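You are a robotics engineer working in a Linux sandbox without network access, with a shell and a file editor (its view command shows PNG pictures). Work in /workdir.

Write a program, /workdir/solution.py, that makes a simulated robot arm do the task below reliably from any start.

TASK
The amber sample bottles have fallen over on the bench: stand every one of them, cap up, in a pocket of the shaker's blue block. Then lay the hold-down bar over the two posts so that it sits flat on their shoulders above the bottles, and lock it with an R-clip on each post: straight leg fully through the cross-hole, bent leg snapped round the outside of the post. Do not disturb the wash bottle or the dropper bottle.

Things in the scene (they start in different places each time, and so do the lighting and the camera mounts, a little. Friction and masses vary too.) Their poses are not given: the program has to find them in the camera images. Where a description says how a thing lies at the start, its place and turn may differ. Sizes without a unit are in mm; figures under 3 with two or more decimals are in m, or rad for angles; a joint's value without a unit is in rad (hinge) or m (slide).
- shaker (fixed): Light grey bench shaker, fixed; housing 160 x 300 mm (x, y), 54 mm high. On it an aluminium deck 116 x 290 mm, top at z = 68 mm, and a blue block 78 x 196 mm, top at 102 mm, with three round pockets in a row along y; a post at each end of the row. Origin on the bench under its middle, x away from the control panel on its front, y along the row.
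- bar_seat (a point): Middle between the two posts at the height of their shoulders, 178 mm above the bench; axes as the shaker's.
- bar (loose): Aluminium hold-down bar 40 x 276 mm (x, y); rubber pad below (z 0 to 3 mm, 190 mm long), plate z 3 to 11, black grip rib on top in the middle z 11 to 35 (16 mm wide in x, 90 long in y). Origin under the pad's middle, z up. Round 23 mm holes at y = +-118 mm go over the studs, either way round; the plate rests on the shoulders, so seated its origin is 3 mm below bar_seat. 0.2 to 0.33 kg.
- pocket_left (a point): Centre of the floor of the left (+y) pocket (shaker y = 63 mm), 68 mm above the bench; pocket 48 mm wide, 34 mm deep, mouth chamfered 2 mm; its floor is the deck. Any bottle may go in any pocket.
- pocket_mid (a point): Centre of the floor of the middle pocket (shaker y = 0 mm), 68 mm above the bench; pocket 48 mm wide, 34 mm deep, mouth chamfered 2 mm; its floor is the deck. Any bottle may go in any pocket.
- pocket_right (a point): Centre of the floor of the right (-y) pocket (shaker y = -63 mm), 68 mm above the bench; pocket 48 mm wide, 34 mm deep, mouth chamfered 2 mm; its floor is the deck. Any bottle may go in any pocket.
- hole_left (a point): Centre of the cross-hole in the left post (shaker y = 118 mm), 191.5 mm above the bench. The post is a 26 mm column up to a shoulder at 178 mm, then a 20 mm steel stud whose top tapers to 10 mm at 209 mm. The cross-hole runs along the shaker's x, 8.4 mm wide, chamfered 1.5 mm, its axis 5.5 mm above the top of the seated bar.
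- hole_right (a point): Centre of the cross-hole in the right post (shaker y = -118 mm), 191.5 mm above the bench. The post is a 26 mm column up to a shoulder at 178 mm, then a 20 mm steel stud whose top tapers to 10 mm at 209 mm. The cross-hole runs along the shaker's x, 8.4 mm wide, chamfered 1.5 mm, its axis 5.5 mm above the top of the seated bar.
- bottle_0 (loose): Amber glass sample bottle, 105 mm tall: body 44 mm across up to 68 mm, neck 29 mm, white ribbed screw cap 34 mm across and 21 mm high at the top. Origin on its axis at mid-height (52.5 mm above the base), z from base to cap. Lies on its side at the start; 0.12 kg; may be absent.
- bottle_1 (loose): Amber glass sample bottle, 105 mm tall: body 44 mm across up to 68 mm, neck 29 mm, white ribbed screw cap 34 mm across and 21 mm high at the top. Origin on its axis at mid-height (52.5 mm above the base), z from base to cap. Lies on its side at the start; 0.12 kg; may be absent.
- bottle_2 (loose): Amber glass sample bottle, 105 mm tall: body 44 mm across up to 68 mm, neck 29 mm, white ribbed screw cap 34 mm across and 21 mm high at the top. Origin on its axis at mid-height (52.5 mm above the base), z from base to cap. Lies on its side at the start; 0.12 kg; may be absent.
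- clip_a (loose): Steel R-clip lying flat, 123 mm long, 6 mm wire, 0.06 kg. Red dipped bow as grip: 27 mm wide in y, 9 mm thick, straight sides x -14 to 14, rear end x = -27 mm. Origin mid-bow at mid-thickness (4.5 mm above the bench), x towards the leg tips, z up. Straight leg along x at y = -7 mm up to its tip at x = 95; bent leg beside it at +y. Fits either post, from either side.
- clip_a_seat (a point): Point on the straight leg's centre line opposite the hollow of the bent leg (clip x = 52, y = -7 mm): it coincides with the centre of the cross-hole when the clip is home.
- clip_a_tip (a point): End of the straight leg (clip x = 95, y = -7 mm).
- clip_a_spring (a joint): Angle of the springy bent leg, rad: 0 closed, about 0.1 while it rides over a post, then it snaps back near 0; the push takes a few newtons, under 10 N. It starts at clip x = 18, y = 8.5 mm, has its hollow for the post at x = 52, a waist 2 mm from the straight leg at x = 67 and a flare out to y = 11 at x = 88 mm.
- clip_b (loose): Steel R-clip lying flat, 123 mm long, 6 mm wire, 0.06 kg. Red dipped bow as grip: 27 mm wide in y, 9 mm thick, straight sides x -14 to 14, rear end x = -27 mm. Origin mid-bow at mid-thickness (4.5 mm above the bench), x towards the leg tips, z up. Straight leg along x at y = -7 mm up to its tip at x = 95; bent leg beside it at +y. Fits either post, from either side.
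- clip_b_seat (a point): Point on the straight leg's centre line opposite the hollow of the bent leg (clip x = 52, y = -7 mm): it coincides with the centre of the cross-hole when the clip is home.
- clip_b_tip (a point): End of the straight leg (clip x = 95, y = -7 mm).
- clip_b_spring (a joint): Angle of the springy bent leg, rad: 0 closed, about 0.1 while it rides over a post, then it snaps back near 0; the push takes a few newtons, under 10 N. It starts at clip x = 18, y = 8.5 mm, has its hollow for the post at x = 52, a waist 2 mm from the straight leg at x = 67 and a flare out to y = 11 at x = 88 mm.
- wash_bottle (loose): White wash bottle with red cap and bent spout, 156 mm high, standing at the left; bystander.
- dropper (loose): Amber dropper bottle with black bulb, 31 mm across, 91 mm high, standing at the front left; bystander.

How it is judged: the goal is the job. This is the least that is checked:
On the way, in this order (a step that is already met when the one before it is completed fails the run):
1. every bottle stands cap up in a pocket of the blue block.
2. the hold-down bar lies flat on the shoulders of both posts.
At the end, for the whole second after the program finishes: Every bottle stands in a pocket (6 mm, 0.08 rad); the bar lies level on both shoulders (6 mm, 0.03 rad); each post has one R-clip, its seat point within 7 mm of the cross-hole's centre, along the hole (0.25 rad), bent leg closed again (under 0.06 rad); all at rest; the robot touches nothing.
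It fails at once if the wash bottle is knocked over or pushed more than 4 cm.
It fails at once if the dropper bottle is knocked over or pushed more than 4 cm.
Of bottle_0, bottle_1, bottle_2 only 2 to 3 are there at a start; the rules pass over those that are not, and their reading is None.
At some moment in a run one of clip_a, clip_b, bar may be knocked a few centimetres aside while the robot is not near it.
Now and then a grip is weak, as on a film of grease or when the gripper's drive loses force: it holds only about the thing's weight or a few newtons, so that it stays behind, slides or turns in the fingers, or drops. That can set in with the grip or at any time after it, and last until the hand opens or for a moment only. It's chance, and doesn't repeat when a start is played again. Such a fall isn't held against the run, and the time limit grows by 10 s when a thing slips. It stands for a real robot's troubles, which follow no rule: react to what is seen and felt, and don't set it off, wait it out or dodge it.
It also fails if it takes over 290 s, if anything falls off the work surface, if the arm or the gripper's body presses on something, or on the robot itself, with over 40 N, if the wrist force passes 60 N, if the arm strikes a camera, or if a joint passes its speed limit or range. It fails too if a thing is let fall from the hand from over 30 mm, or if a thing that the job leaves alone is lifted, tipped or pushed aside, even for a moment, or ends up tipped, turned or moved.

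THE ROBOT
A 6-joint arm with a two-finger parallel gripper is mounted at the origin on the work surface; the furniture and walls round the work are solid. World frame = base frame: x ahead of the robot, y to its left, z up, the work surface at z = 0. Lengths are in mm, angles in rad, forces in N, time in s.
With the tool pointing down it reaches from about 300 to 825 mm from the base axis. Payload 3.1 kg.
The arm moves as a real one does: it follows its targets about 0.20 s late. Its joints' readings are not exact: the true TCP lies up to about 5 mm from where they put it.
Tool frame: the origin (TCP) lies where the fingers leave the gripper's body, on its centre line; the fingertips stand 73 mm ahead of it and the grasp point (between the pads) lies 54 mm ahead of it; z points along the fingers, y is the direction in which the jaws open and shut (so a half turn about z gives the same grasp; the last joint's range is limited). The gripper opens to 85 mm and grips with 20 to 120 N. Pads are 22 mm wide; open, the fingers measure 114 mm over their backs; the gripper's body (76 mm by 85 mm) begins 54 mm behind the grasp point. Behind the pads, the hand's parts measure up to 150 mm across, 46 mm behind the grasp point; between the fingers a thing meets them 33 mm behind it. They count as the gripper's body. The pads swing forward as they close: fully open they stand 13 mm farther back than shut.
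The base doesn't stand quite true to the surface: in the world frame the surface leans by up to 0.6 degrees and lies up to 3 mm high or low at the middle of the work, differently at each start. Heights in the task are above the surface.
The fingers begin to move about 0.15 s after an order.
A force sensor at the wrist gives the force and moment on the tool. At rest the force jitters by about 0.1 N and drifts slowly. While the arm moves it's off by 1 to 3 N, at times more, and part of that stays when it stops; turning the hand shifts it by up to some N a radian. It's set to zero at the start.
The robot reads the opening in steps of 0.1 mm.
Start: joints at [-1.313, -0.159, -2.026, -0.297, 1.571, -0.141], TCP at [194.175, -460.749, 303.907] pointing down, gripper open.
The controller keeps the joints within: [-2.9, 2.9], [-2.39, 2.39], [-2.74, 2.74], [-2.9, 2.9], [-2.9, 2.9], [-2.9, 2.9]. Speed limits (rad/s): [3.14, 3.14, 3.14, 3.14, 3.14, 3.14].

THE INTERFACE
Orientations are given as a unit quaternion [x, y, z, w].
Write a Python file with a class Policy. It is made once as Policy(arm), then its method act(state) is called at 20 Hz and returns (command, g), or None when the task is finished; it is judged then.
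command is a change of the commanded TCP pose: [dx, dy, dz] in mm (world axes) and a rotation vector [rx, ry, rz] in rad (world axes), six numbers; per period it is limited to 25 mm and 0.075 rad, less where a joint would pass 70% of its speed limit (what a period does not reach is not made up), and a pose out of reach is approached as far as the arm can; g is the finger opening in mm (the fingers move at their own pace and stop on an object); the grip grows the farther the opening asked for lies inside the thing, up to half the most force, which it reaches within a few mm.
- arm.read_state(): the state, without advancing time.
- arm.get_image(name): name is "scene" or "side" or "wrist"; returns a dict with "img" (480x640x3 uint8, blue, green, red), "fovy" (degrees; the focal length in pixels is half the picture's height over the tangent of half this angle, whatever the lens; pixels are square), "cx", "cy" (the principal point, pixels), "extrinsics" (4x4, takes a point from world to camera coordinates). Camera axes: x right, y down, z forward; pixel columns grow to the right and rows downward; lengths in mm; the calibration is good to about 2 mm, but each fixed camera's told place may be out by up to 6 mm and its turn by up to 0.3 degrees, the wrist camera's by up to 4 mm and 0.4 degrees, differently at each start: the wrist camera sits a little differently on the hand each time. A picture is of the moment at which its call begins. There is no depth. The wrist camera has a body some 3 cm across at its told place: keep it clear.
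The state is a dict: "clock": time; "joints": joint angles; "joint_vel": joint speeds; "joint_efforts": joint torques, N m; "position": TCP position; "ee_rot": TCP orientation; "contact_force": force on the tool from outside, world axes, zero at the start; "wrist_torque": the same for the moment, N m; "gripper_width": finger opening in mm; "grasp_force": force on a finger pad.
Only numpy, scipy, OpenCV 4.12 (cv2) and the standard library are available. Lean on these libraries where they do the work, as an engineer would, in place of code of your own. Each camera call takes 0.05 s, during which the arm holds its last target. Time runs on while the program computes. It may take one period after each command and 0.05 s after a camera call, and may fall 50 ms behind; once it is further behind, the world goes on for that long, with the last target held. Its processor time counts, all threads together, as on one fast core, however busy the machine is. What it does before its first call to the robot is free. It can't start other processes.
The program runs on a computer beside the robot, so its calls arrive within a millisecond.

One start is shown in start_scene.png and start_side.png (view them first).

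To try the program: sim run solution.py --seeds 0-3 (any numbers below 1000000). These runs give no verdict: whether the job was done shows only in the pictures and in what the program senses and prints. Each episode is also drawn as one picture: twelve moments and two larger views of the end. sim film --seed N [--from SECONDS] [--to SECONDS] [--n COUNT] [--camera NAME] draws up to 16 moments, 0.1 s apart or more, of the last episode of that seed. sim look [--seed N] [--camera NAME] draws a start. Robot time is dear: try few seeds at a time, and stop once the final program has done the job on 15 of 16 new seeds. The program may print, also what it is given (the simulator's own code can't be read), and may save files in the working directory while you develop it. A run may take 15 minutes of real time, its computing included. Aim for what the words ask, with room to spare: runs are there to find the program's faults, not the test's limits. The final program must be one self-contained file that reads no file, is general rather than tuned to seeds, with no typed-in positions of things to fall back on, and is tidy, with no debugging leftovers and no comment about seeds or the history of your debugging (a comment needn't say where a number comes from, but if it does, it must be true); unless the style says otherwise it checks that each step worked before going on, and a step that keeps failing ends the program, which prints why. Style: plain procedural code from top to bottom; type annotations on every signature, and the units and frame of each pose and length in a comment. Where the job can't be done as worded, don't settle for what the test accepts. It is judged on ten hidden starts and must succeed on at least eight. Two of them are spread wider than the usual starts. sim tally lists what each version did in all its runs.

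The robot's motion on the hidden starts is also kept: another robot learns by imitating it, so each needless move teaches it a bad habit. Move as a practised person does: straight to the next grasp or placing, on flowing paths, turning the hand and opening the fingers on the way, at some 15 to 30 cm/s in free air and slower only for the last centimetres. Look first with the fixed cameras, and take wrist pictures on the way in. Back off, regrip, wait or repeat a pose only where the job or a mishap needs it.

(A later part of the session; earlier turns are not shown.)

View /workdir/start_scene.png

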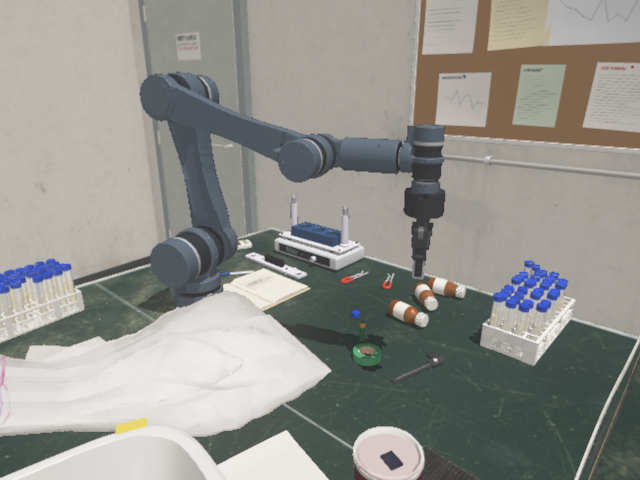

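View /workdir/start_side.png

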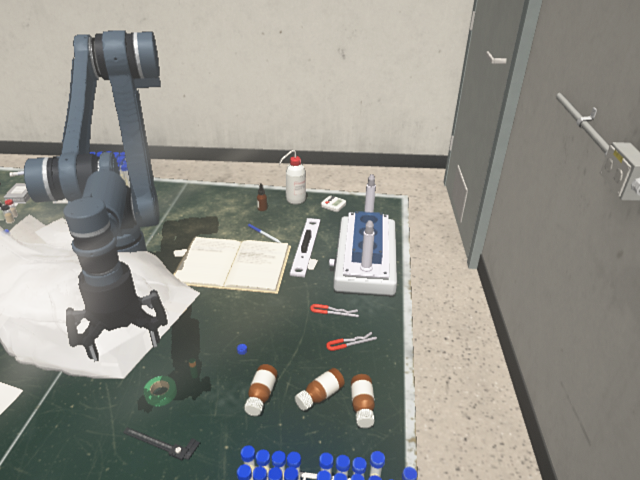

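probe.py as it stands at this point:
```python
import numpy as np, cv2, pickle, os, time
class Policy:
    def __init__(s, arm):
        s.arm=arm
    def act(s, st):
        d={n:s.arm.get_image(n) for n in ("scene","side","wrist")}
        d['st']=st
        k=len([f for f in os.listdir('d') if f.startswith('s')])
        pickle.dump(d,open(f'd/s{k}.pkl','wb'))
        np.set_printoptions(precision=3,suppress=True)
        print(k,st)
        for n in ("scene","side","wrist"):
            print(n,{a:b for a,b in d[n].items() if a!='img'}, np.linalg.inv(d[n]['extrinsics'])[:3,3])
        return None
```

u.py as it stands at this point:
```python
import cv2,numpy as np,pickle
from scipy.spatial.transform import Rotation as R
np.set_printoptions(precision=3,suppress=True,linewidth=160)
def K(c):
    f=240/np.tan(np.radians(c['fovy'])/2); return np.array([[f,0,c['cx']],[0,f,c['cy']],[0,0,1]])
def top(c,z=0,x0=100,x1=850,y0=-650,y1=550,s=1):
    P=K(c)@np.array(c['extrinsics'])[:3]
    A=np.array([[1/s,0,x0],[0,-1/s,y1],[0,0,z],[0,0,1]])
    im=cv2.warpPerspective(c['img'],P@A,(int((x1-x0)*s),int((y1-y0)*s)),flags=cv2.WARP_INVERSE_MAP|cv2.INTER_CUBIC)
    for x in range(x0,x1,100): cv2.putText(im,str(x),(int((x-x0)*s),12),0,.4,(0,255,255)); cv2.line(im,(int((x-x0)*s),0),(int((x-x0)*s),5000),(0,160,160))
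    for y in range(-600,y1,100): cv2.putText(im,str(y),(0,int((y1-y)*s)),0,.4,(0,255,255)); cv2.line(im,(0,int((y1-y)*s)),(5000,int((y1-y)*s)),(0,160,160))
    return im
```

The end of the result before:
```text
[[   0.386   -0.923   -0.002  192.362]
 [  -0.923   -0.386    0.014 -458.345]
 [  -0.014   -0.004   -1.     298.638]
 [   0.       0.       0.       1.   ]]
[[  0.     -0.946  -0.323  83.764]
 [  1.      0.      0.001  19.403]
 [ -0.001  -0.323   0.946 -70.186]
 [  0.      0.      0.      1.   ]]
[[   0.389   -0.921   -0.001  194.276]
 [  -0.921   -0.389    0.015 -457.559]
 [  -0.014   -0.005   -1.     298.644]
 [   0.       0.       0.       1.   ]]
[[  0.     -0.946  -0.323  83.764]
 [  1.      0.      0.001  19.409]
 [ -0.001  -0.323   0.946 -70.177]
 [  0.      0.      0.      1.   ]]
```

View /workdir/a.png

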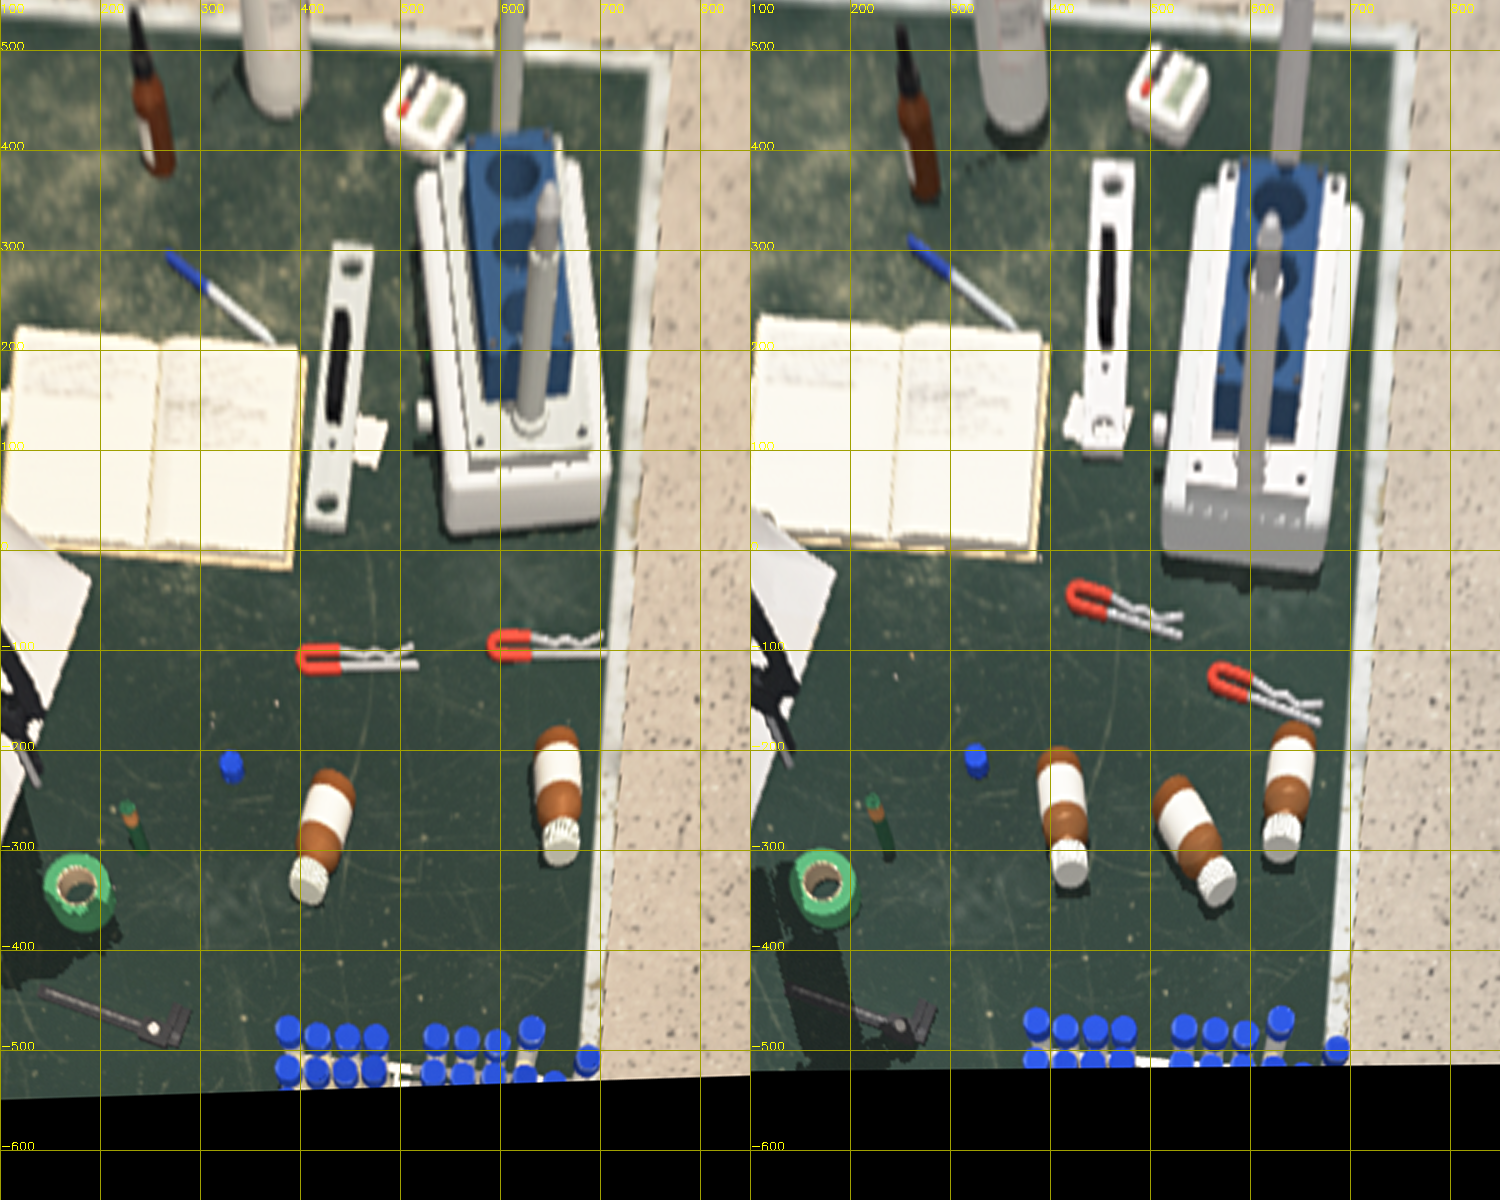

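```bash
cd /workdir; cat > probe.py <<'E'
import numpy as np, cv2, pickle, os, time
from scipy.spatial.transform import Rotation as R
def ori(yaw,tilt=0):
    # camera side (tool x) towards yaw; tilt>0: tool points towards the camera side
    return R.from_euler('z',yaw,degrees=True)*R.from_euler('y',-tilt,degrees=True)*R.from_euler('x',180,degrees=True)
class Policy:
    def __init__(s, arm):
        s.arm=arm; s.g=s.run(); s.log=[]; s.shots=[]; s.w=85
    def act(s, st):
        s.st=st
        try: c=next(s.g)
        except StopIteration:
            pickle.dump((s.log,s.shots),open('d/survey.pkl','wb')); return None
        s.log.append((st,s.p.copy(),s.r.as_quat(),s.w)); return c,s.w
    def shot(s,names=('wrist',)):
        for n in names: s.shots.append((n,s.arm.read_state(),s.arm.get_image(n)))
    def go(s,p,r,w=None,wait=12):
        if w is not None: s.w=w
        p=np.array(p,float);p0=s.p.copy();r0=s.r;rv=(r*r0.inv()).as_rotvec()
        n=int(max(np.linalg.norm(p-p0)/10,np.linalg.norm(rv)/.04,8))
        for i in range(1,n+1):
            u=(1-np.cos(np.pi*i/n))/2
            pn=p0+u*(p-p0); rn=R.from_rotvec(u*rv)*r0
            c=np.r_[pn-s.p,(rn*s.r.inv()).as_rotvec()]; s.p=pn;s.r=rn
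            yield c
        for i in range(wait): yield np.zeros(6)
        print(p,s.st['position']-p,(R.from_quat(s.st['ee_rot'])*r.inv()).as_rotvec(),s.st['joints'],s.st['contact_force'])
    def run(s):
        np.set_printoptions(precision=3,suppress=True)
        s.p=np.array(s.st['position']);s.r=R.from_quat(s.st['ee_rot'])
        s.shot(('wrist','side','scene'))
        for p,r,w in [((500,-330,230),ori(-90,-30),60),((520,-300,200),ori(-60,0),34),((480,-80,200),ori(-10,0),27),((430,-50,130),ori(-10,0),45),
                    ((430,200,250),ori(0,0),16),((450,240,150),ori(0,0),40),((560,130,360),ori(0,0),0),((490,130,280),ori(0,45),85),((490,20,290),ori(0,0),27),((520,250,290),ori(0,0),27),((480,100,330),ori(60,20),85)]:
            yield from s.go(p,r,w); s.shot(('wrist','side','scene'))
E
sim run probe.py --seeds 0; python3 -c "
from u import *
log,sh=pickle.load(open('d/survey.pkl','rb'))
w=[c['img'] for n,s,c in sh if n=='wrist']
cv2.imwrite('a.png',np.vstack([np.hstack(w[i:i+3]) for i in (0,3,6,9)]))
w=[c['img'] for n,s,c in sh if n=='scene']
cv2.imwrite('b.png',np.vstack([np.hstack([w[i] for i in r]) for r in ((1,4,6),(8,9,11))]))
"
```

View /workdir/a.png

View /workdir/b.png

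```text
seed 0: ran (21.35 s)
  peaks (forces smoothed over 0.04 s; joint_speed as a share of its limit): {'wrist_N': 2.94, 'joint_speed': 0.69}
  printed:
    [ 500. -330.  230.] [-0.302 -3.296  5.298] [-0.014  0.005  0.002] [-0.797  0.331 -1.528  0.095  1.915  0.706] [ 2.15  -1.18   2.496]
    [ 520. -300.  200.] [ 0.165 -3.227  5.16 ] [-0.013 -0.003 -0.002] [-0.643  0.275 -1.881 -0.595  1.562  0.406] [-0.883  0.21  -0.225]
    [480. -80. 200.] [-0.103 -3.427  5.276] [-0.007 -0.013 -0.001] [-0.316 -0.047 -2.247 -0.644  1.568 -0.14 ] [-5.936 -2.055 -0.123]
    [430. -50. 130.] [ 0.159 -3.259  5.85 ] [-0.007 -0.014 -0.   ] [-0.285 -0.009 -2.483 -0.918  1.568 -0.11 ] [-5.996 -1.784 -0.018]
    [430. 200. 250.] [-0.219 -3.344  5.009] [-0.005 -0.013 -0.001] [ 0.283 -0.189 -2.206 -0.458  1.563  0.284] [-6.807 -3.005 -0.268]
    [450. 240. 150.] [ 0.323 -3.099  6.011] [-0.004 -0.015 -0.001] [ 0.349  0.138 -2.234 -0.813  1.562  0.35 ] [-6.745 -2.688 -0.156]
    [560. 130. 360.] [ 0.029 -4.462  4.937] [-0.006 -0.014 -0.003] [ 0.1    0.021 -1.69  -0.154  1.564  0.103] [-6.72  -2.678 -0.166]
    [490. 130. 280.] [ 7.692 -0.208 13.068] [-0.002  0.06   0.003] [ 0.149  0.141 -2.395 -1.685  1.472  0.108] [-4.823 -2.716 -3.447]
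    [490.  20. 290.] [ 8.085 -0.711 11.034] [-0.008  0.027 -0.005] [-0.099 -0.152 -2.013 -0.264  1.561 -0.094] [-6.603 -2.471 -0.085]
    [520. 250. 290.] [ 8.145  1.78  11.501] [-0.005  0.028 -0.   ] [ 0.323  0.108 -1.756 -0.266  1.575  0.324] [-6.759 -2.763  0.16 ]
    [480. 100. 330.] [ 8.818  1.014 12.083] [-0.027  0.008 -0.004] [-0.027 -0.256 -2.116 -0.453  1.849 -1.048] [-7.043 -8.973 -1.709]
seed 0 drawn, picture: /workdir/pics/film_3_0.png
1 run
```

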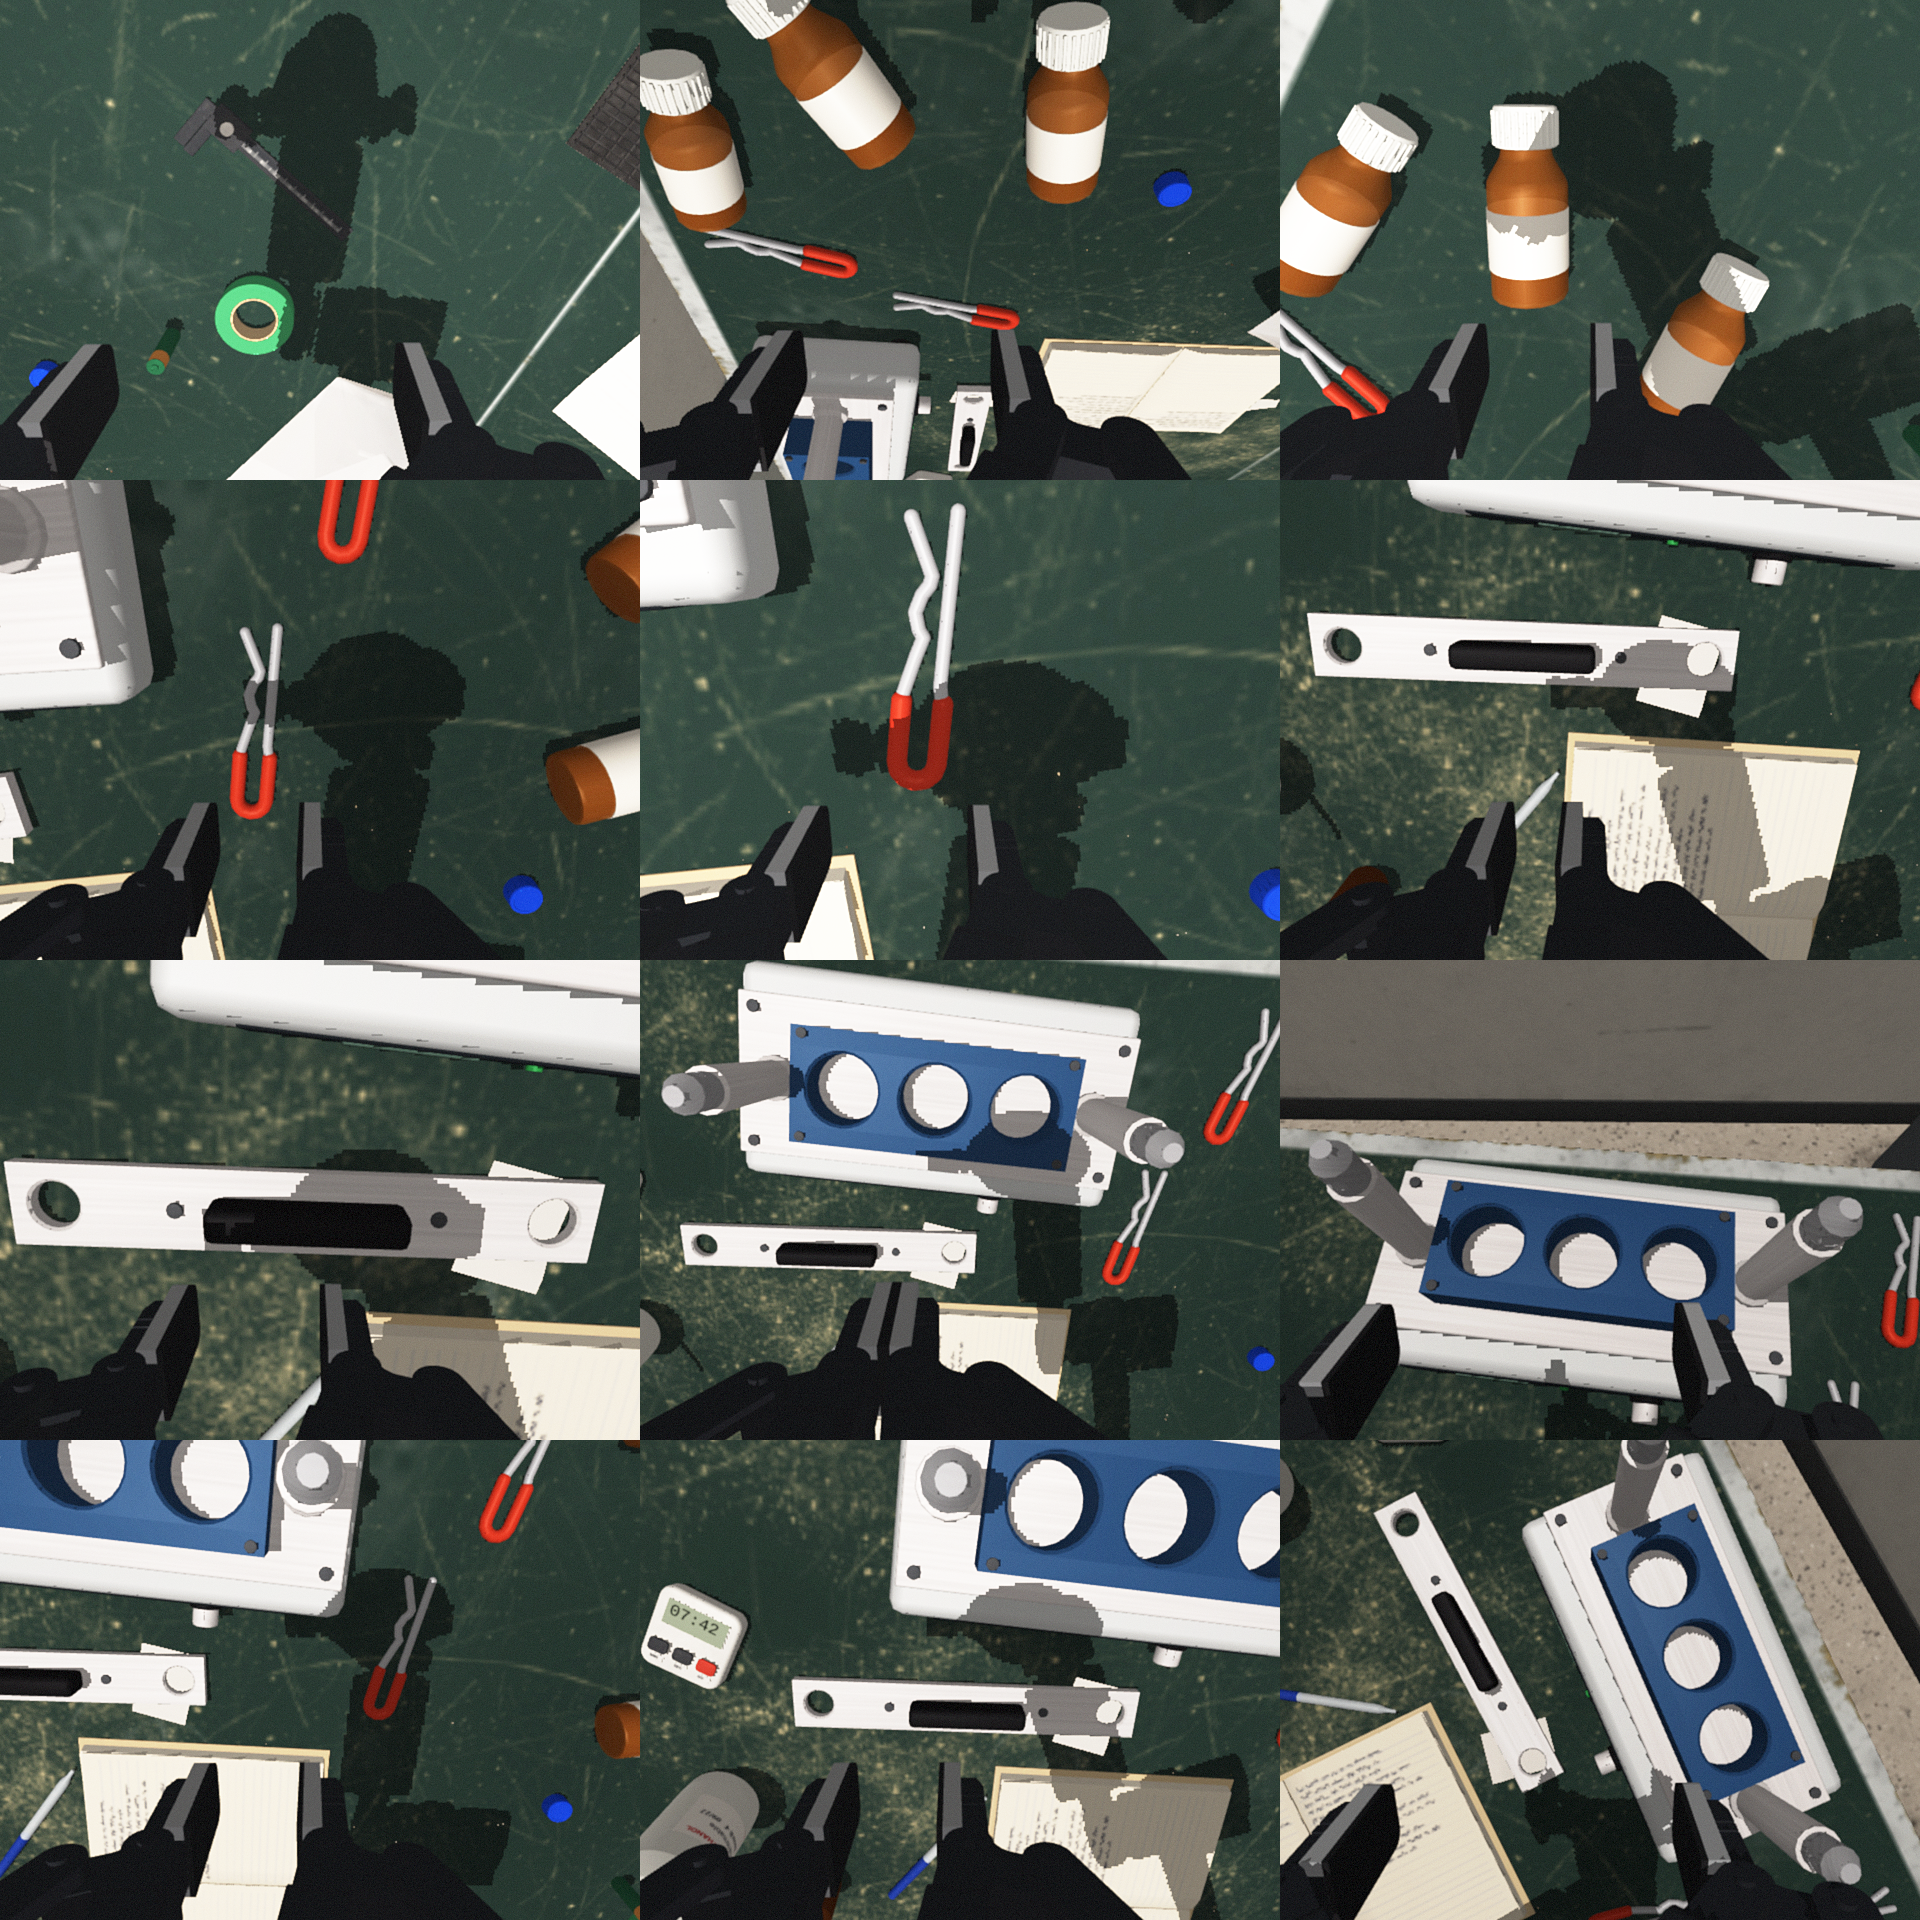

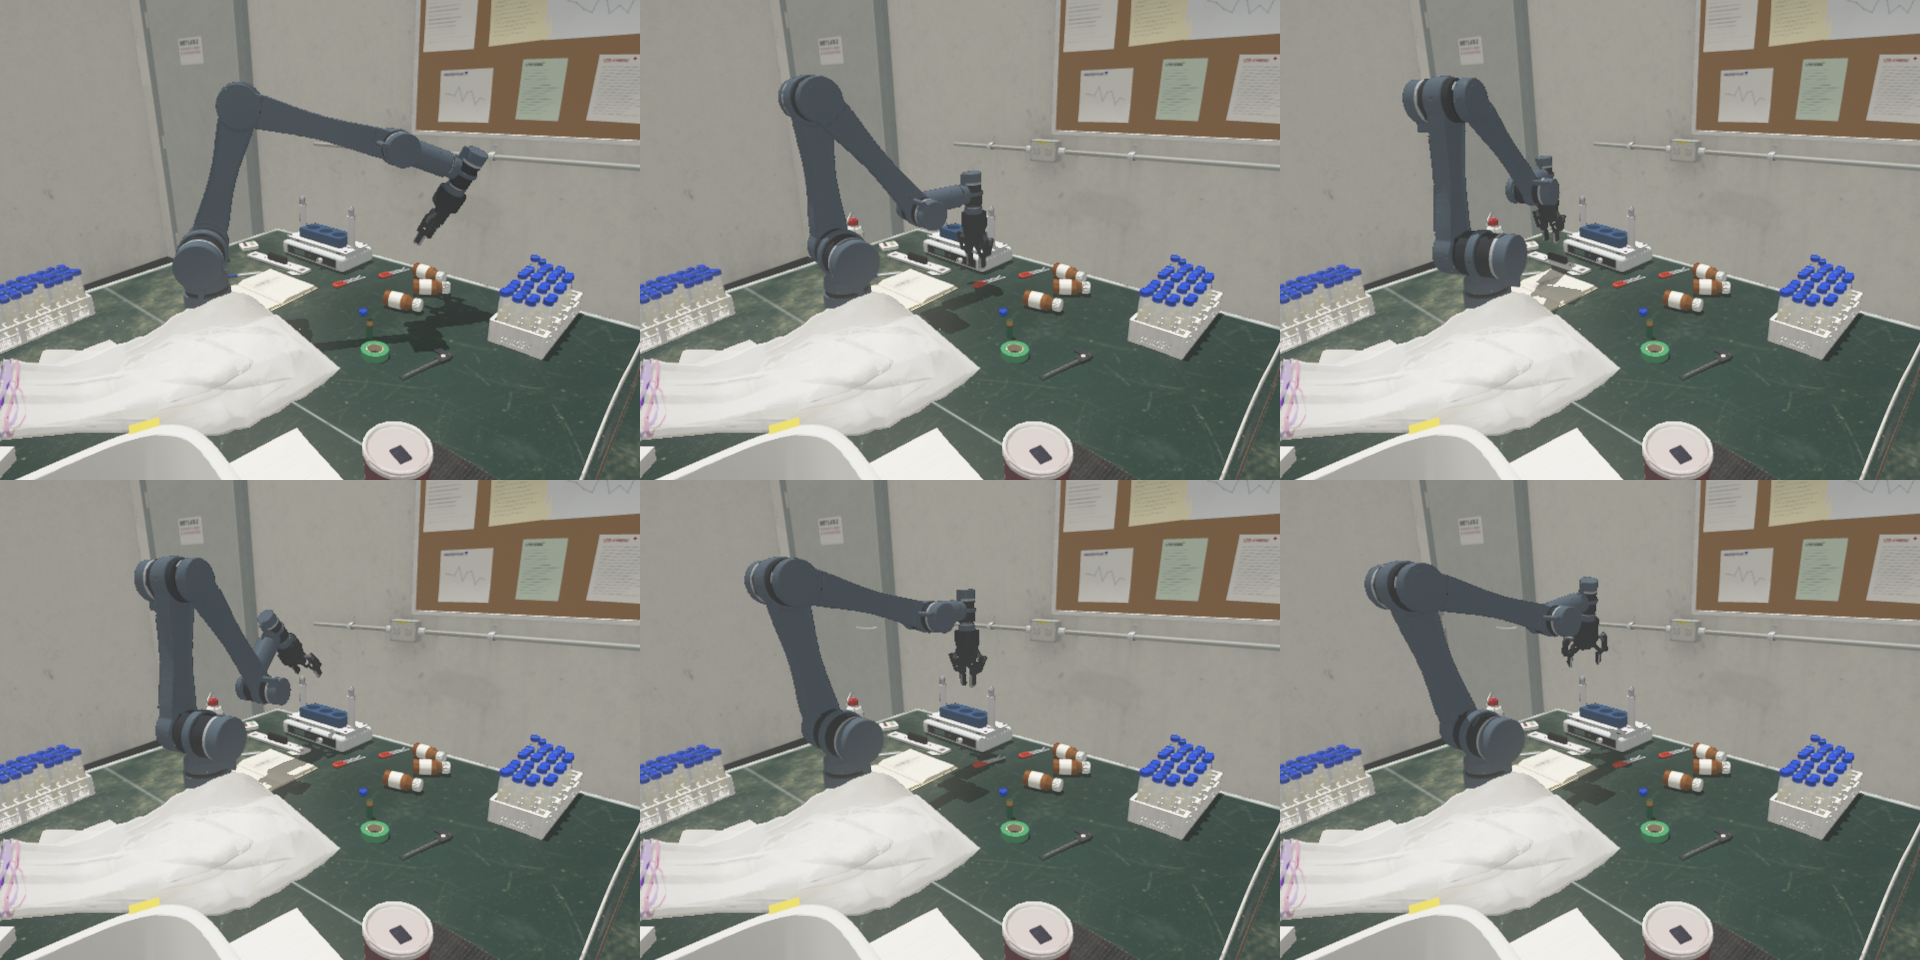

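```bash
cd /workdir; cat > kin.py <<'E'
from u import *
from scipy.optimize import least_squares
log,sh=pickle.load(open('d/survey.pkl','rb'))
Q=np.array([l[0]['joints'] for l in log]);P=np.array([l[0]['position'] for l in log]);RR=R.from_quat([l[0]['ee_rot'] for l in log])
def fk(q,a):
    d1,l2,l3,l4,off,l6,x0,e2,e3=a
    r=R.from_euler('z',q[:,0:1]); p=r.apply([x0,off,d1])
    r=r*R.from_euler('y',q[:,1:2]); p=p+r.apply([e2,0,l2])
    r=r*R.from_euler('y',-q[:,2:3]); p=p+r.apply([e3,0,l3])
    r=r*R.from_euler('y',q[:,3:4]); p=p+r.apply([0,0,l4])
    return r,p
r,p=fk(Q,np.zeros(9))
rel=r.inv()*RR
for i in (0,40,100,280,370): print(Q[i],'\n',rel[i].as_matrix())
def full(a):
    r,p=fk(Q,a); return (p+RR.apply([0,0,a[5]])-P).ravel()
s=least_squares(full,[150,400,400,150,70,200,0,0,0]);print(s.x,np.abs(s.fun).max(),s.fun.std())
import matplotlib
E
python3 kin.py; python3 -c "
from u import *
log,sh=pickle.load(open('d/survey.pkl','rb'))
for l in log[:125]: s=l[0];print(round(s['clock'],2),s['position'],s['position']-l[1],s['contact_force'],s['wrist_torque'],round(s['gripper_width'],1),l[3])
"
```

```text
[-1.312 -0.158 -2.033 -0.289  1.574 -0.141] 
 [[-0.     0.003  1.   ]
 [ 0.141 -0.99   0.003]
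 [ 0.99   0.141  0.   ]]
[-0.797  0.329 -1.53   0.095  1.913  0.705] 
 [[ 0.218  0.256  0.942]
 [-0.611 -0.717  0.336]
 [ 0.761 -0.648  0.   ]]
[-0.324 -0.043 -2.241 -0.644  1.566 -0.127] 
 [[ 0.001 -0.005  1.   ]
 [ 0.127 -0.992 -0.005]
 [ 0.992  0.127  0.   ]]
[-0.083 -0.161 -2.072 -0.375  1.564 -0.076] 
 [[ 0.    -0.006  1.   ]
 [ 0.076 -0.997 -0.006]
 [ 0.997  0.076  0.   ]]
0.0 [ 194.276 -457.559  298.644] [-0.692 -0.289  0.155] [0. 0. 0.] [-0.    -0.001  0.   ] 85.4 60
0.2 [ 194.275 -457.553  298.685] [-2.764 -1.146  0.661] [-0.153 -0.014 -0.086] [-0.006 -0.001  0.005] 85.4 60
0.25 [ 194.265 -457.553  298.683] [-6.203 -2.577  1.429] [-0.086 -0.107 -0.015] [-0.     0.007 -0.011] 85.4 60
0.3 [ 194.266 -457.556  298.68 ] [-10.96   -4.565   2.494] [-0.125 -0.055 -0.02 ] [-0.015  0.01   0.004] 85.4 60
0.35 [ 194.48  -457.467  298.684] [-16.789  -6.998   3.855] [-0.225  0.283  0.223] [-0.006  0.01   0.013] 79.8 60
0.4 [ 195.244 -457.401  299.117] [-23.299  -9.966   5.921] [-0.435 -0.078 -0.482] [-0.     0.017 -0.005] 73.2 60
0.45 [ 196.537 -457.369  300.679] [-30.444 -13.455   9.378] [-0.63  -0.155  0.695] [-0.006  0.025 -0.006] 66.3 60
0.5 [ 200.568 -456.297  301.31 ] [-35.939 -16.358  12.147] [-0.409 -0.159  0.77 ] [-0.028  0.019  0.003] 60.4 60
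0.55 [ 206.074 -454.245  300.501] [-40.961 -18.699  13.702] [-0.481  0.136 -0.462] [-0.014  0.023  0.002] 60.1 60
0.6 [ 212.086 -451.827  299.041] [-46.384 -21.052  14.81 ] [-1.358 -0.437  0.175] [-0.042  0.051 -0.004] 60.1 60
0.65 [ 219.713 -448.799  297.356] [-50.994 -23.129  15.873] [-0.588  0.642  0.329] [-0.027  0.012  0.004] 60.1 60
0.7 [ 228.345 -445.385  295.454] [-55.292 -25.11   16.874] [-0.962 -0.291  0.449] [-0.049  0.012 -0.   ] 60.1 60
0.75 [ 237.985 -441.567  293.324] [-59.157 -26.927  17.776] [-1.462 -0.979  1.021] [-0.052  0.001 -0.009] 60.1 60
0.8 [ 248.566 -437.369  290.987] [-62.534 -28.553  18.573] [-0.523 -0.056 -0.014] [-0.065  0.006 -0.005] 60.1 60
0.85 [ 259.991 -432.832  288.473] [-65.393 -29.975  19.266] [ 0.238 -1.165  0.809] [-0.076 -0.004 -0.003] 60.1 60
0.9 [ 272.16  -427.977  285.778] [-67.705 -31.163  19.823] [-0.361 -0.89   0.504] [-0.087 -0.019 -0.001] 60.1 60
0.95 [ 284.958 -422.846  282.926] [-69.453 -32.101  20.236] [-0.115 -1.01   0.186] [-0.098 -0.023  0.001] 60.1 60
1.0 [ 298.299 -417.484  279.971] [-70.593 -32.781  20.534] [ 0.737 -0.133  0.354] [-0.11  -0.027 -0.001] 60.1 60
1.05 [ 312.047 -411.932  276.937] [-71.13  -33.189  20.706] [ 0.684 -0.131  1.458] [-0.141 -0.045 -0.021] 60.1 60
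1.1 [ 326.064 -406.239  273.808] [-71.07  -33.319  20.712] [ 0.944 -0.421  0.969] [-0.152 -0.046 -0.009] 60.1 60
1.15 [ 340.256 -400.449  270.65 ] [-70.383 -33.165  20.586] [ 1.538 -0.307  1.359] [-0.18  -0.062 -0.009] 60.1 60
1.2 [ 354.462 -394.628  267.482] [-69.107 -32.738  20.321] [1.973 0.377 1.126] [-0.179 -0.07  -0.012] 60.1 60
1.25 [ 368.569 -388.814  264.299] [-67.238 -32.03   19.885] [ 1.043 -0.377  1.626] [-0.194 -0.076 -0.022] 60.1 60
1.3 [ 382.449 -383.069  261.182] [-64.793 -31.056  19.336] [ 0.383 -0.739  1.419] [-0.21  -0.088 -0.023] 60.1 60
1.35 [ 395.999 -377.435  258.135] [-61.771 -29.815  18.652] [1.143 0.293 0.458] [-0.224 -0.101 -0.026] 60.1 60
1.4 [ 409.102 -371.922  255.154] [-58.194 -28.277  17.811] [1.753 0.457 1.481] [-0.234 -0.104 -0.025] 60.1 60
1.45 [ 421.725 -366.511  252.3  ] [-54.009 -26.386  16.851] [ 1.787 -1.758  1.901] [-0.253 -0.102 -0.024] 60.1 60
1.5 [ 433.791 -361.187  249.603] [-49.216 -24.097  15.788] [ 2.332 -0.1    2.018] [-0.255 -0.105 -0.031] 60.1 60
1.55 [ 445.225 -355.921  247.07 ] [-43.825 -21.352  14.612] [ 1.938 -0.344  2.384] [-0.271 -0.097 -0.031] 60.1 60
1.6 [ 455.971 -350.698  244.734] [-37.838 -18.115  13.344] [ 2.232 -0.324  2.539] [-0.289 -0.109 -0.048] 60.1 60
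1.65 [ 465.971 -345.484  242.621] [-31.267 -14.331  12.001] [ 2.417 -0.57   3.074] [-0.299 -0.116 -0.046] 60.1 60
1.7 [ 474.861 -340.672  240.778] [-24.447 -10.384  10.622] [3.401 0.388 2.229] [-0.21  -0.19  -0.089] 60.1 60
1.75 [ 481.234 -338.256  239.17 ] [-18.766  -8.256   9.17 ] [ 2.046 -0.888  2.104] [-0.329 -0.093 -0.03 ] 60.1 60
1.8 [ 486.901 -336.024  237.916] [-13.099  -6.024   7.916] [ 2.055 -0.839  2.152] [-0.325 -0.111 -0.061] 60.1 60
1.85 [ 491.462 -334.269  237.052] [-8.538 -4.269  7.052] [ 3.147 -0.876  2.201] [-0.301 -0.139 -0.065] 60.1 60
1.9 [ 494.441 -333.558  236.422] [-5.559 -3.558  6.422] [ 2.745 -1.301  2.473] [-0.321 -0.115 -0.048] 60.1 60
1.95 [ 496.437 -333.149  236.011] [-3.563 -3.149  6.011] [ 2.954 -1.147  2.35 ] [-0.318 -0.108 -0.062] 60.1 60
2.0 [ 497.704 -332.984  235.755] [-2.296 -2.984  5.755] [ 2.437 -1.275  2.592] [-0.314 -0.102 -0.053] 60.1 60
2.05 [ 498.458 -333.029  235.606] [-1.542 -3.029  5.606] [ 2.55  -1.264  2.52 ] [-0.329 -0.103 -0.046] 60.1 60
2.1 [ 498.921 -333.093  235.516] [-1.079 -3.093  5.516] [ 2.189 -1.299  2.645] [-0.333 -0.106 -0.047] 60.1 60
2.15 [ 499.202 -333.172  235.45 ] [-0.798 -3.172  5.45 ] [ 2.145 -1.167  2.357] [-0.337 -0.092 -0.046] 60.1 60
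2.2 [ 499.381 -333.237  235.402] [-0.619 -3.237  5.402] [ 2.047 -1.319  2.538] [-0.338 -0.094 -0.042] 60.1 60
2.25 [ 499.508 -333.262  235.367] [-0.492 -3.262  5.367] [ 2.172 -1.21   2.576] [-0.327 -0.085 -0.044] 60.1 60
2.3 [ 499.594 -333.282  235.344] [-0.406 -3.282  5.344] [ 2.086 -1.155  2.581] [-0.328 -0.082 -0.037] 60.1 60
2.35 [ 499.654 -333.293  235.319] [-0.346 -3.293  5.319] [ 2.171 -1.297  2.586] [-0.328 -0.09  -0.045] 60.1 60
2.4 [ 499.698 -333.296  235.298] [-0.454 -3.524  5.526] [ 2.15  -1.18   2.496] [-0.341 -0.1   -0.043] 60.1 34
2.6 [ 499.785 -333.313  235.274] [-0.818 -4.218  6.178] [ 2.185 -1.263  2.564] [-0.326 -0.102 -0.038] 60.1 34
2.65 [ 499.774 -333.312  235.255] [-1.566 -5.322  7.264] [ 2.265 -1.258  2.487] [-0.333 -0.095 -0.058] 60.1 34
2.7 [ 499.877 -333.16   235.259] [-2.462 -6.67   8.768] [ 2.099 -1.258  2.405] [-0.343 -0.092 -0.036] 60.1 34
2.75 [ 500.509 -333.461  235.422] [-3.063 -8.819 10.78 ] [ 2.45  -0.834  1.813] [-0.334 -0.084 -0.054] 54.2 34
2.8 [ 501.353 -334.368  235.382] [ -3.647 -11.868  12.882] [ 2.911 -1.519  3.363] [-0.297 -0.114 -0.049] 46.8 34
2.85 [ 501.199 -334.493  232.951] [ -5.381 -14.363  12.82 ] [ 2.363 -1.576  2.739] [-0.315 -0.099 -0.041] 39.3 34
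2.9 [ 500.789 -334.637  230.364] [ -7.474 -17.033  12.759] [ 2.289 -1.289  2.25 ] [-0.308 -0.088 -0.03 ] 34.3 34
2.95 [ 500.94  -334.721  228.55 ] [ -9.06  -19.721  13.55 ] [ 1.291 -2.362  2.703] [-0.376 -0.033 -0.003] 34.1 34
3.0 [ 502.754 -332.367  226.742] [ -8.983 -19.971  14.347] [ 1.424 -1.676  2.712] [-0.233 -0.103 -0.036] 34.1 34
3.05 [ 504.628 -329.781  224.58 ] [ -8.792 -19.912  14.71 ] [ 1.465 -1.193  2.818] [-0.227 -0.088 -0.035] 34.1 34
3.1 [ 506.299 -327.485  222.176] [ -8.701 -19.985  14.676] [1.762 0.16  2.254] [-0.215 -0.067 -0.014] 34.1 34
3.15 [ 508.043 -325.116  219.685] [ -8.385 -19.757  14.327] [ 1.223 -0.276  1.466] [-0.183 -0.068 -0.006] 34.1 34
3.2 [ 509.851 -322.584  217.139] [ -7.809 -19.075  13.63 ] [ 0.49  -0.625  1.35 ] [-0.147 -0.051 -0.004] 34.1 34
3.25 [ 511.664 -320.008  214.635] [ -6.996 -17.999  12.625] [ 0.546 -0.368  1.447] [-0.133 -0.049  0.006] 34.1 34
3.3 [ 513.531 -317.248  212.242] [ -5.866 -16.343  11.337] [ 0.308 -0.458  0.717] [-0.103 -0.023 -0.   ] 34.1 34
3.35 [ 515.486 -314.199  210.046] [ -4.362 -13.971   9.818] [-0.355 -0.878  0.772] [-0.079 -0.008 -0.006] 34.1 34
3.4 [ 517.549 -310.804  208.097] [ -2.451 -10.804   8.097] [-0.746 -0.432  0.796] [-0.058  0.006  0.006] 34.1 34
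3.45 [ 519.744 -307.026  206.481] [-0.256 -7.026  6.481] [-0.256  0.82   0.705] [ 0.009 -0.022  0.004] 34.1 34
3.5 [ 521.195 -304.62   205.415] [ 1.195 -4.62   5.415] [-0.315  0.257 -0.417] [-0.03   0.035  0.003] 34.1 34
3.55 [ 521.323 -304.267  204.876] [ 1.323 -4.267  4.876] [-0.745 -0.424 -0.363] [-0.03   0.037  0.014] 34.1 34
3.6 [ 521.808 -303.421  204.636] [ 1.808 -3.421  4.636] [-0.815  0.673 -0.468] [0.023 0.017 0.003] 34.1 34
3.65 [ 521.773 -303.287  204.421] [ 1.773 -3.287  4.421] [-0.972  0.187 -0.119] [0.027 0.041 0.01 ] 34.1 34
3.7 [ 521.433 -303.232  203.957] [ 1.433 -3.232  3.957] [-0.851  0.026 -0.215] [0.007 0.044 0.015] 34.1 34
3.75 [ 521.106 -303.106  203.875] [ 1.106 -3.106  3.875] [-0.858  0.315 -0.461] [0.023 0.039 0.007] 34.1 34
3.8 [ 520.887 -303.177  204.227] [ 0.887 -3.177  4.227] [-0.777  0.042 -0.029] [ 0.008  0.039 -0.002] 34.1 34
3.85 [ 520.7   -303.207  204.55 ] [ 0.7   -3.207  4.55 ] [-0.759  0.101 -0.065] [0.001 0.03  0.008] 34.1 34
3.9 [ 520.518 -303.215  204.77 ] [ 0.518 -3.215  4.77 ] [-0.82   0.01  -0.342] [0.021 0.04  0.007] 34.1 34
3.95 [ 520.363 -303.224  204.927] [ 0.363 -3.224  4.927] [-0.905  0.262 -0.247] [0.02  0.041 0.008] 34.1 34
4.0 [ 520.252 -303.224  205.047] [ 0.252 -3.224  5.047] [-1.071  0.31  -0.235] [0.032 0.029 0.007] 34.1 34
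4.05 [ 520.165 -303.227  205.16 ] [ 0.369 -4.347  5.16 ] [-0.883  0.21  -0.225] [0.028 0.042 0.003] 34.1 27
4.25 [ 519.983 -303.205  205.292] [ 0.793 -7.661  5.292] [-0.803  0.228 -0.162] [0.025 0.036 0.003] 34.1 27
4.3 [ 519.922 -303.115  205.295] [  1.729 -13.056   5.295] [-0.736  0.039 -0.165] [0.015 0.03  0.007] 34.1 27
4.35 [ 519.717 -302.614  205.268] [  2.892 -20.076   5.268] [-0.722 -0.325 -0.493] [0.01  0.048 0.007] 34.1 27
4.4 [ 519.186 -301.416  205.261] [  4.071 -28.284   5.261] [-1.006 -0.045 -0.235] [-0.011  0.029  0.004] 28.2 27
4.45 [ 518.049 -299.424  205.215] [  4.952 -37.39    5.215] [-0.386  0.023 -0.632] [ 0.002  0.022 -0.007] 27.0 27
4.5 [ 516.241 -296.593  205.241] [  5.428 -47.122   5.241] [-0.666 -0.253 -0.572] [-0.012  0.019  0.006] 27.0 27
4.55 [ 513.675 -292.873  205.289] [  5.366 -57.178   5.289] [-0.448 -0.547 -0.806] [-0.048  0.02  -0.005] 27.0 27
4.6 [ 512.513 -284.567  205.373] [  6.879 -63.576   5.373] [-0.825 -0.341 -0.306] [-0.036  0.045  0.002] 27.0 27
4.65 [ 511.199 -274.555  205.523] [  8.353 -68.9     5.523] [-0.844 -0.389 -0.551] [-0.001  0.041 -0.001] 27.0 27
4.7 [ 509.314 -263.719  205.686] [  9.314 -73.719   5.686] [-2.297 -1.906 -0.021] [-0.042  0.068  0.003] 27.0 27
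4.75 [ 507.402 -251.191  205.834] [ 10.248 -76.846   5.834] [-2.635 -1.293  0.454] [0.    0.077 0.02 ] 27.0 27
4.8 [ 505.248 -237.749  205.995] [ 10.882 -78.739   5.995] [-2.968 -1.072 -0.786] [-0.021  0.102 -0.002] 27.0 27
4.85 [ 502.945 -223.515  206.151] [ 11.253 -79.21    6.151] [-2.7   -1.211 -0.701] [0.004 0.11  0.01 ] 27.0 27
4.9 [ 500.532 -208.761  206.288] [ 11.345 -78.232   6.288] [-2.678 -1.232  0.287] [0.002 0.128 0.001] 27.0 27
4.95 [ 498.039 -193.827  206.417] [ 11.136 -75.862   6.417] [-3.183 -0.332 -0.088] [0.005 0.124 0.006] 27.0 27
5.0 [ 495.59  -178.872  206.508] [ 10.705 -72.005   6.508] [-3.124 -1.331 -0.157] [-0.003  0.157  0.021] 27.0 27
5.05 [ 493.225 -164.102  206.569] [ 10.05  -66.64    6.569] [-4.506 -1.175 -0.664] [-0.002  0.157  0.021] 27.0 27
5.1 [ 491.07  -149.521  206.6  ] [  9.263 -59.581   6.6  ] [-5.946 -0.672 -1.396] [0.015 0.187 0.026] 27.0 27
5.15 [ 489.217 -135.123  206.621] [  8.407 -50.667   6.621] [-6.948 -1.723 -1.579] [-0.017  0.199  0.036] 27.0 27
5.2 [ 487.765 -120.9    206.624] [  7.562 -39.78    6.624] [-5.33  -1.726 -1.102] [0.01  0.221 0.027] 27.0 27
5.25 [ 485.915 -110.771  206.64 ] [  5.915 -30.771   6.64 ] [-5.591 -2.58   0.302] [-0.009  0.218  0.03 ] 27.0 27
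5.3 [ 484.249 -102.26   206.591] [  4.249 -22.26    6.591] [-5.094 -1.053 -0.578] [0.041 0.199 0.038] 27.0 27
5.35 [482.861 -95.768 206.569] [  2.861 -15.768   6.569] [-5.739 -1.02   0.355] [0.011 0.233 0.039] 27.0 27
5.4 [481.86  -91.19  206.464] [  1.86  -11.19    6.464] [-6.383 -0.72  -0.894] [-0.011  0.208  0.049] 27.0 27
5.45 [481.178 -88.115 206.245] [ 1.178 -8.115  6.245] [-6.161 -1.529 -0.024] [-0.013  0.228  0.05 ] 27.0 27
5.5 [480.713 -86.227 206.034] [ 0.713 -6.227  6.034] [-6.296 -1.888 -0.21 ] [-0.039  0.221  0.033] 27.0 27
5.55 [480.403 -85.11  205.828] [ 0.403 -5.11   5.828] [-5.977 -1.698  0.184] [-0.038  0.225  0.04 ] 27.0 27
5.6 [480.205 -84.435 205.66 ] [ 0.205 -4.435  5.66 ] [-6.104 -1.871 -0.127] [-0.04   0.225  0.045] 27.0 27
5.65 [480.081 -84.039 205.532] [ 0.081 -4.039  5.532] [-6.168 -1.879 -0.074] [-0.061  0.223  0.047] 27.0 27
5.7 [479.996 -83.804 205.425] [-0.004 -3.804  5.425] [-6.037 -2.011 -0.154] [-0.058  0.219  0.039] 27.0 27
5.75 [479.952 -83.657 205.365] [-0.048 -3.657  5.365] [-5.897 -2.095 -0.169] [-0.06   0.213  0.041] 27.0 27
5.8 [479.918 -83.559 205.317] [-0.082 -3.559  5.317] [-5.928 -1.975 -0.214] [-0.046  0.201  0.039] 27.0 27
5.85 [479.898 -83.488 205.285] [-0.102 -3.488  5.285] [-5.934 -2.006 -0.234] [-0.05   0.215  0.038] 27.0 27
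5.9 [479.897 -83.427 205.276] [ 1.405 -4.331  7.387] [-5.936 -2.055 -0.123] [-0.053  0.214  0.039] 27.0 45
6.1 [479.896 -83.285 205.265] [ 5.745 -6.794 13.453] [-5.895 -1.882 -0.136] [-0.048  0.205  0.035] 27.0 45
6.15 [479.768 -83.203 205.12 ] [ 12.268 -10.703  22.62 ] [-5.856 -2.049 -0.032] [-0.06   0.217  0.043] 27.0 45
6.2 [479.184 -82.814 204.394] [ 19.843 -15.21   33.317] [-5.551 -2.358  0.714] [-0.069  0.178  0.038] 27.0 45
6.25 [477.366 -81.667 201.865] [ 26.707 -19.272  42.942] [-5.821 -2.548  1.097] [-0.081  0.171  0.039] 32.9 45
6.3 [473.883 -79.577 196.839] [ 31.383 -22.077  49.339] [-6.031 -3.065  0.761] [-0.071  0.187  0.05 ] 40.3 45
6.35 [468.919 -76.625 190.029] [ 33.07  -23.115  51.841] [-5.92  -2.556  0.826] [-0.081  0.2    0.044] 44.7 45
6.4 [463.026 -72.922 182.269] [ 31.518 -22.017  50.158] [-6.148 -2.047 -0.048] [-0.06   0.219  0.046] 45.0 45
6.45 [456.552 -68.804 173.133] [ 26.552 -18.804  43.133] [-5.908 -1.699 -0.024] [-0.064  0.223  0.028] 45.0 45
6.5 [449.711 -64.694 163.368] [ 19.711 -14.694  33.368] [-7.34  -2.109 -1.08 ] [-0.056  0.245  0.041] 45.0 45
6.55 [443.627 -60.963 154.882] [ 13.627 -10.963  24.882] [-7.488 -2.499 -1.285] [-0.036  0.273  0.042] 45.0 45
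6.6 [438.921 -58.21  148.597] [ 8.921 -8.21  18.597] [-6.927 -2.064 -1.248] [-0.05   0.276  0.037] 45.0 45
6.65 [435.765 -56.354 144.553] [ 5.765 -6.354 14.553] [-5.974 -1.783 -0.866] [-0.033  0.258  0.032] 45.0 45
6.7 [433.803 -55.2   142.032] [ 3.803 -5.2   12.032] [-5.592 -1.836 -0.088] [-0.038  0.234  0.042] 45.0 45
6.75 [432.565 -54.471 140.278] [ 2.565 -4.471 10.278] [-6.123 -1.938 -0.197] [-0.045  0.233  0.04 ] 45.0 45
6.8 [431.744 -54.023 138.983] [ 1.744 -4.023  8.983] [-6.242 -1.988 -0.313] [-0.045  0.243  0.033] 45.0 45
Traceback (most recent call last):
  File "/workdir/kin.py", line 14, in <module>
    for i in (0,40,100,280,370): print(Q[i],'\n',rel[i].as_matrix())
                                       ~^^^
IndexError: index 370 is out of bounds for axis 0 with size 365
```

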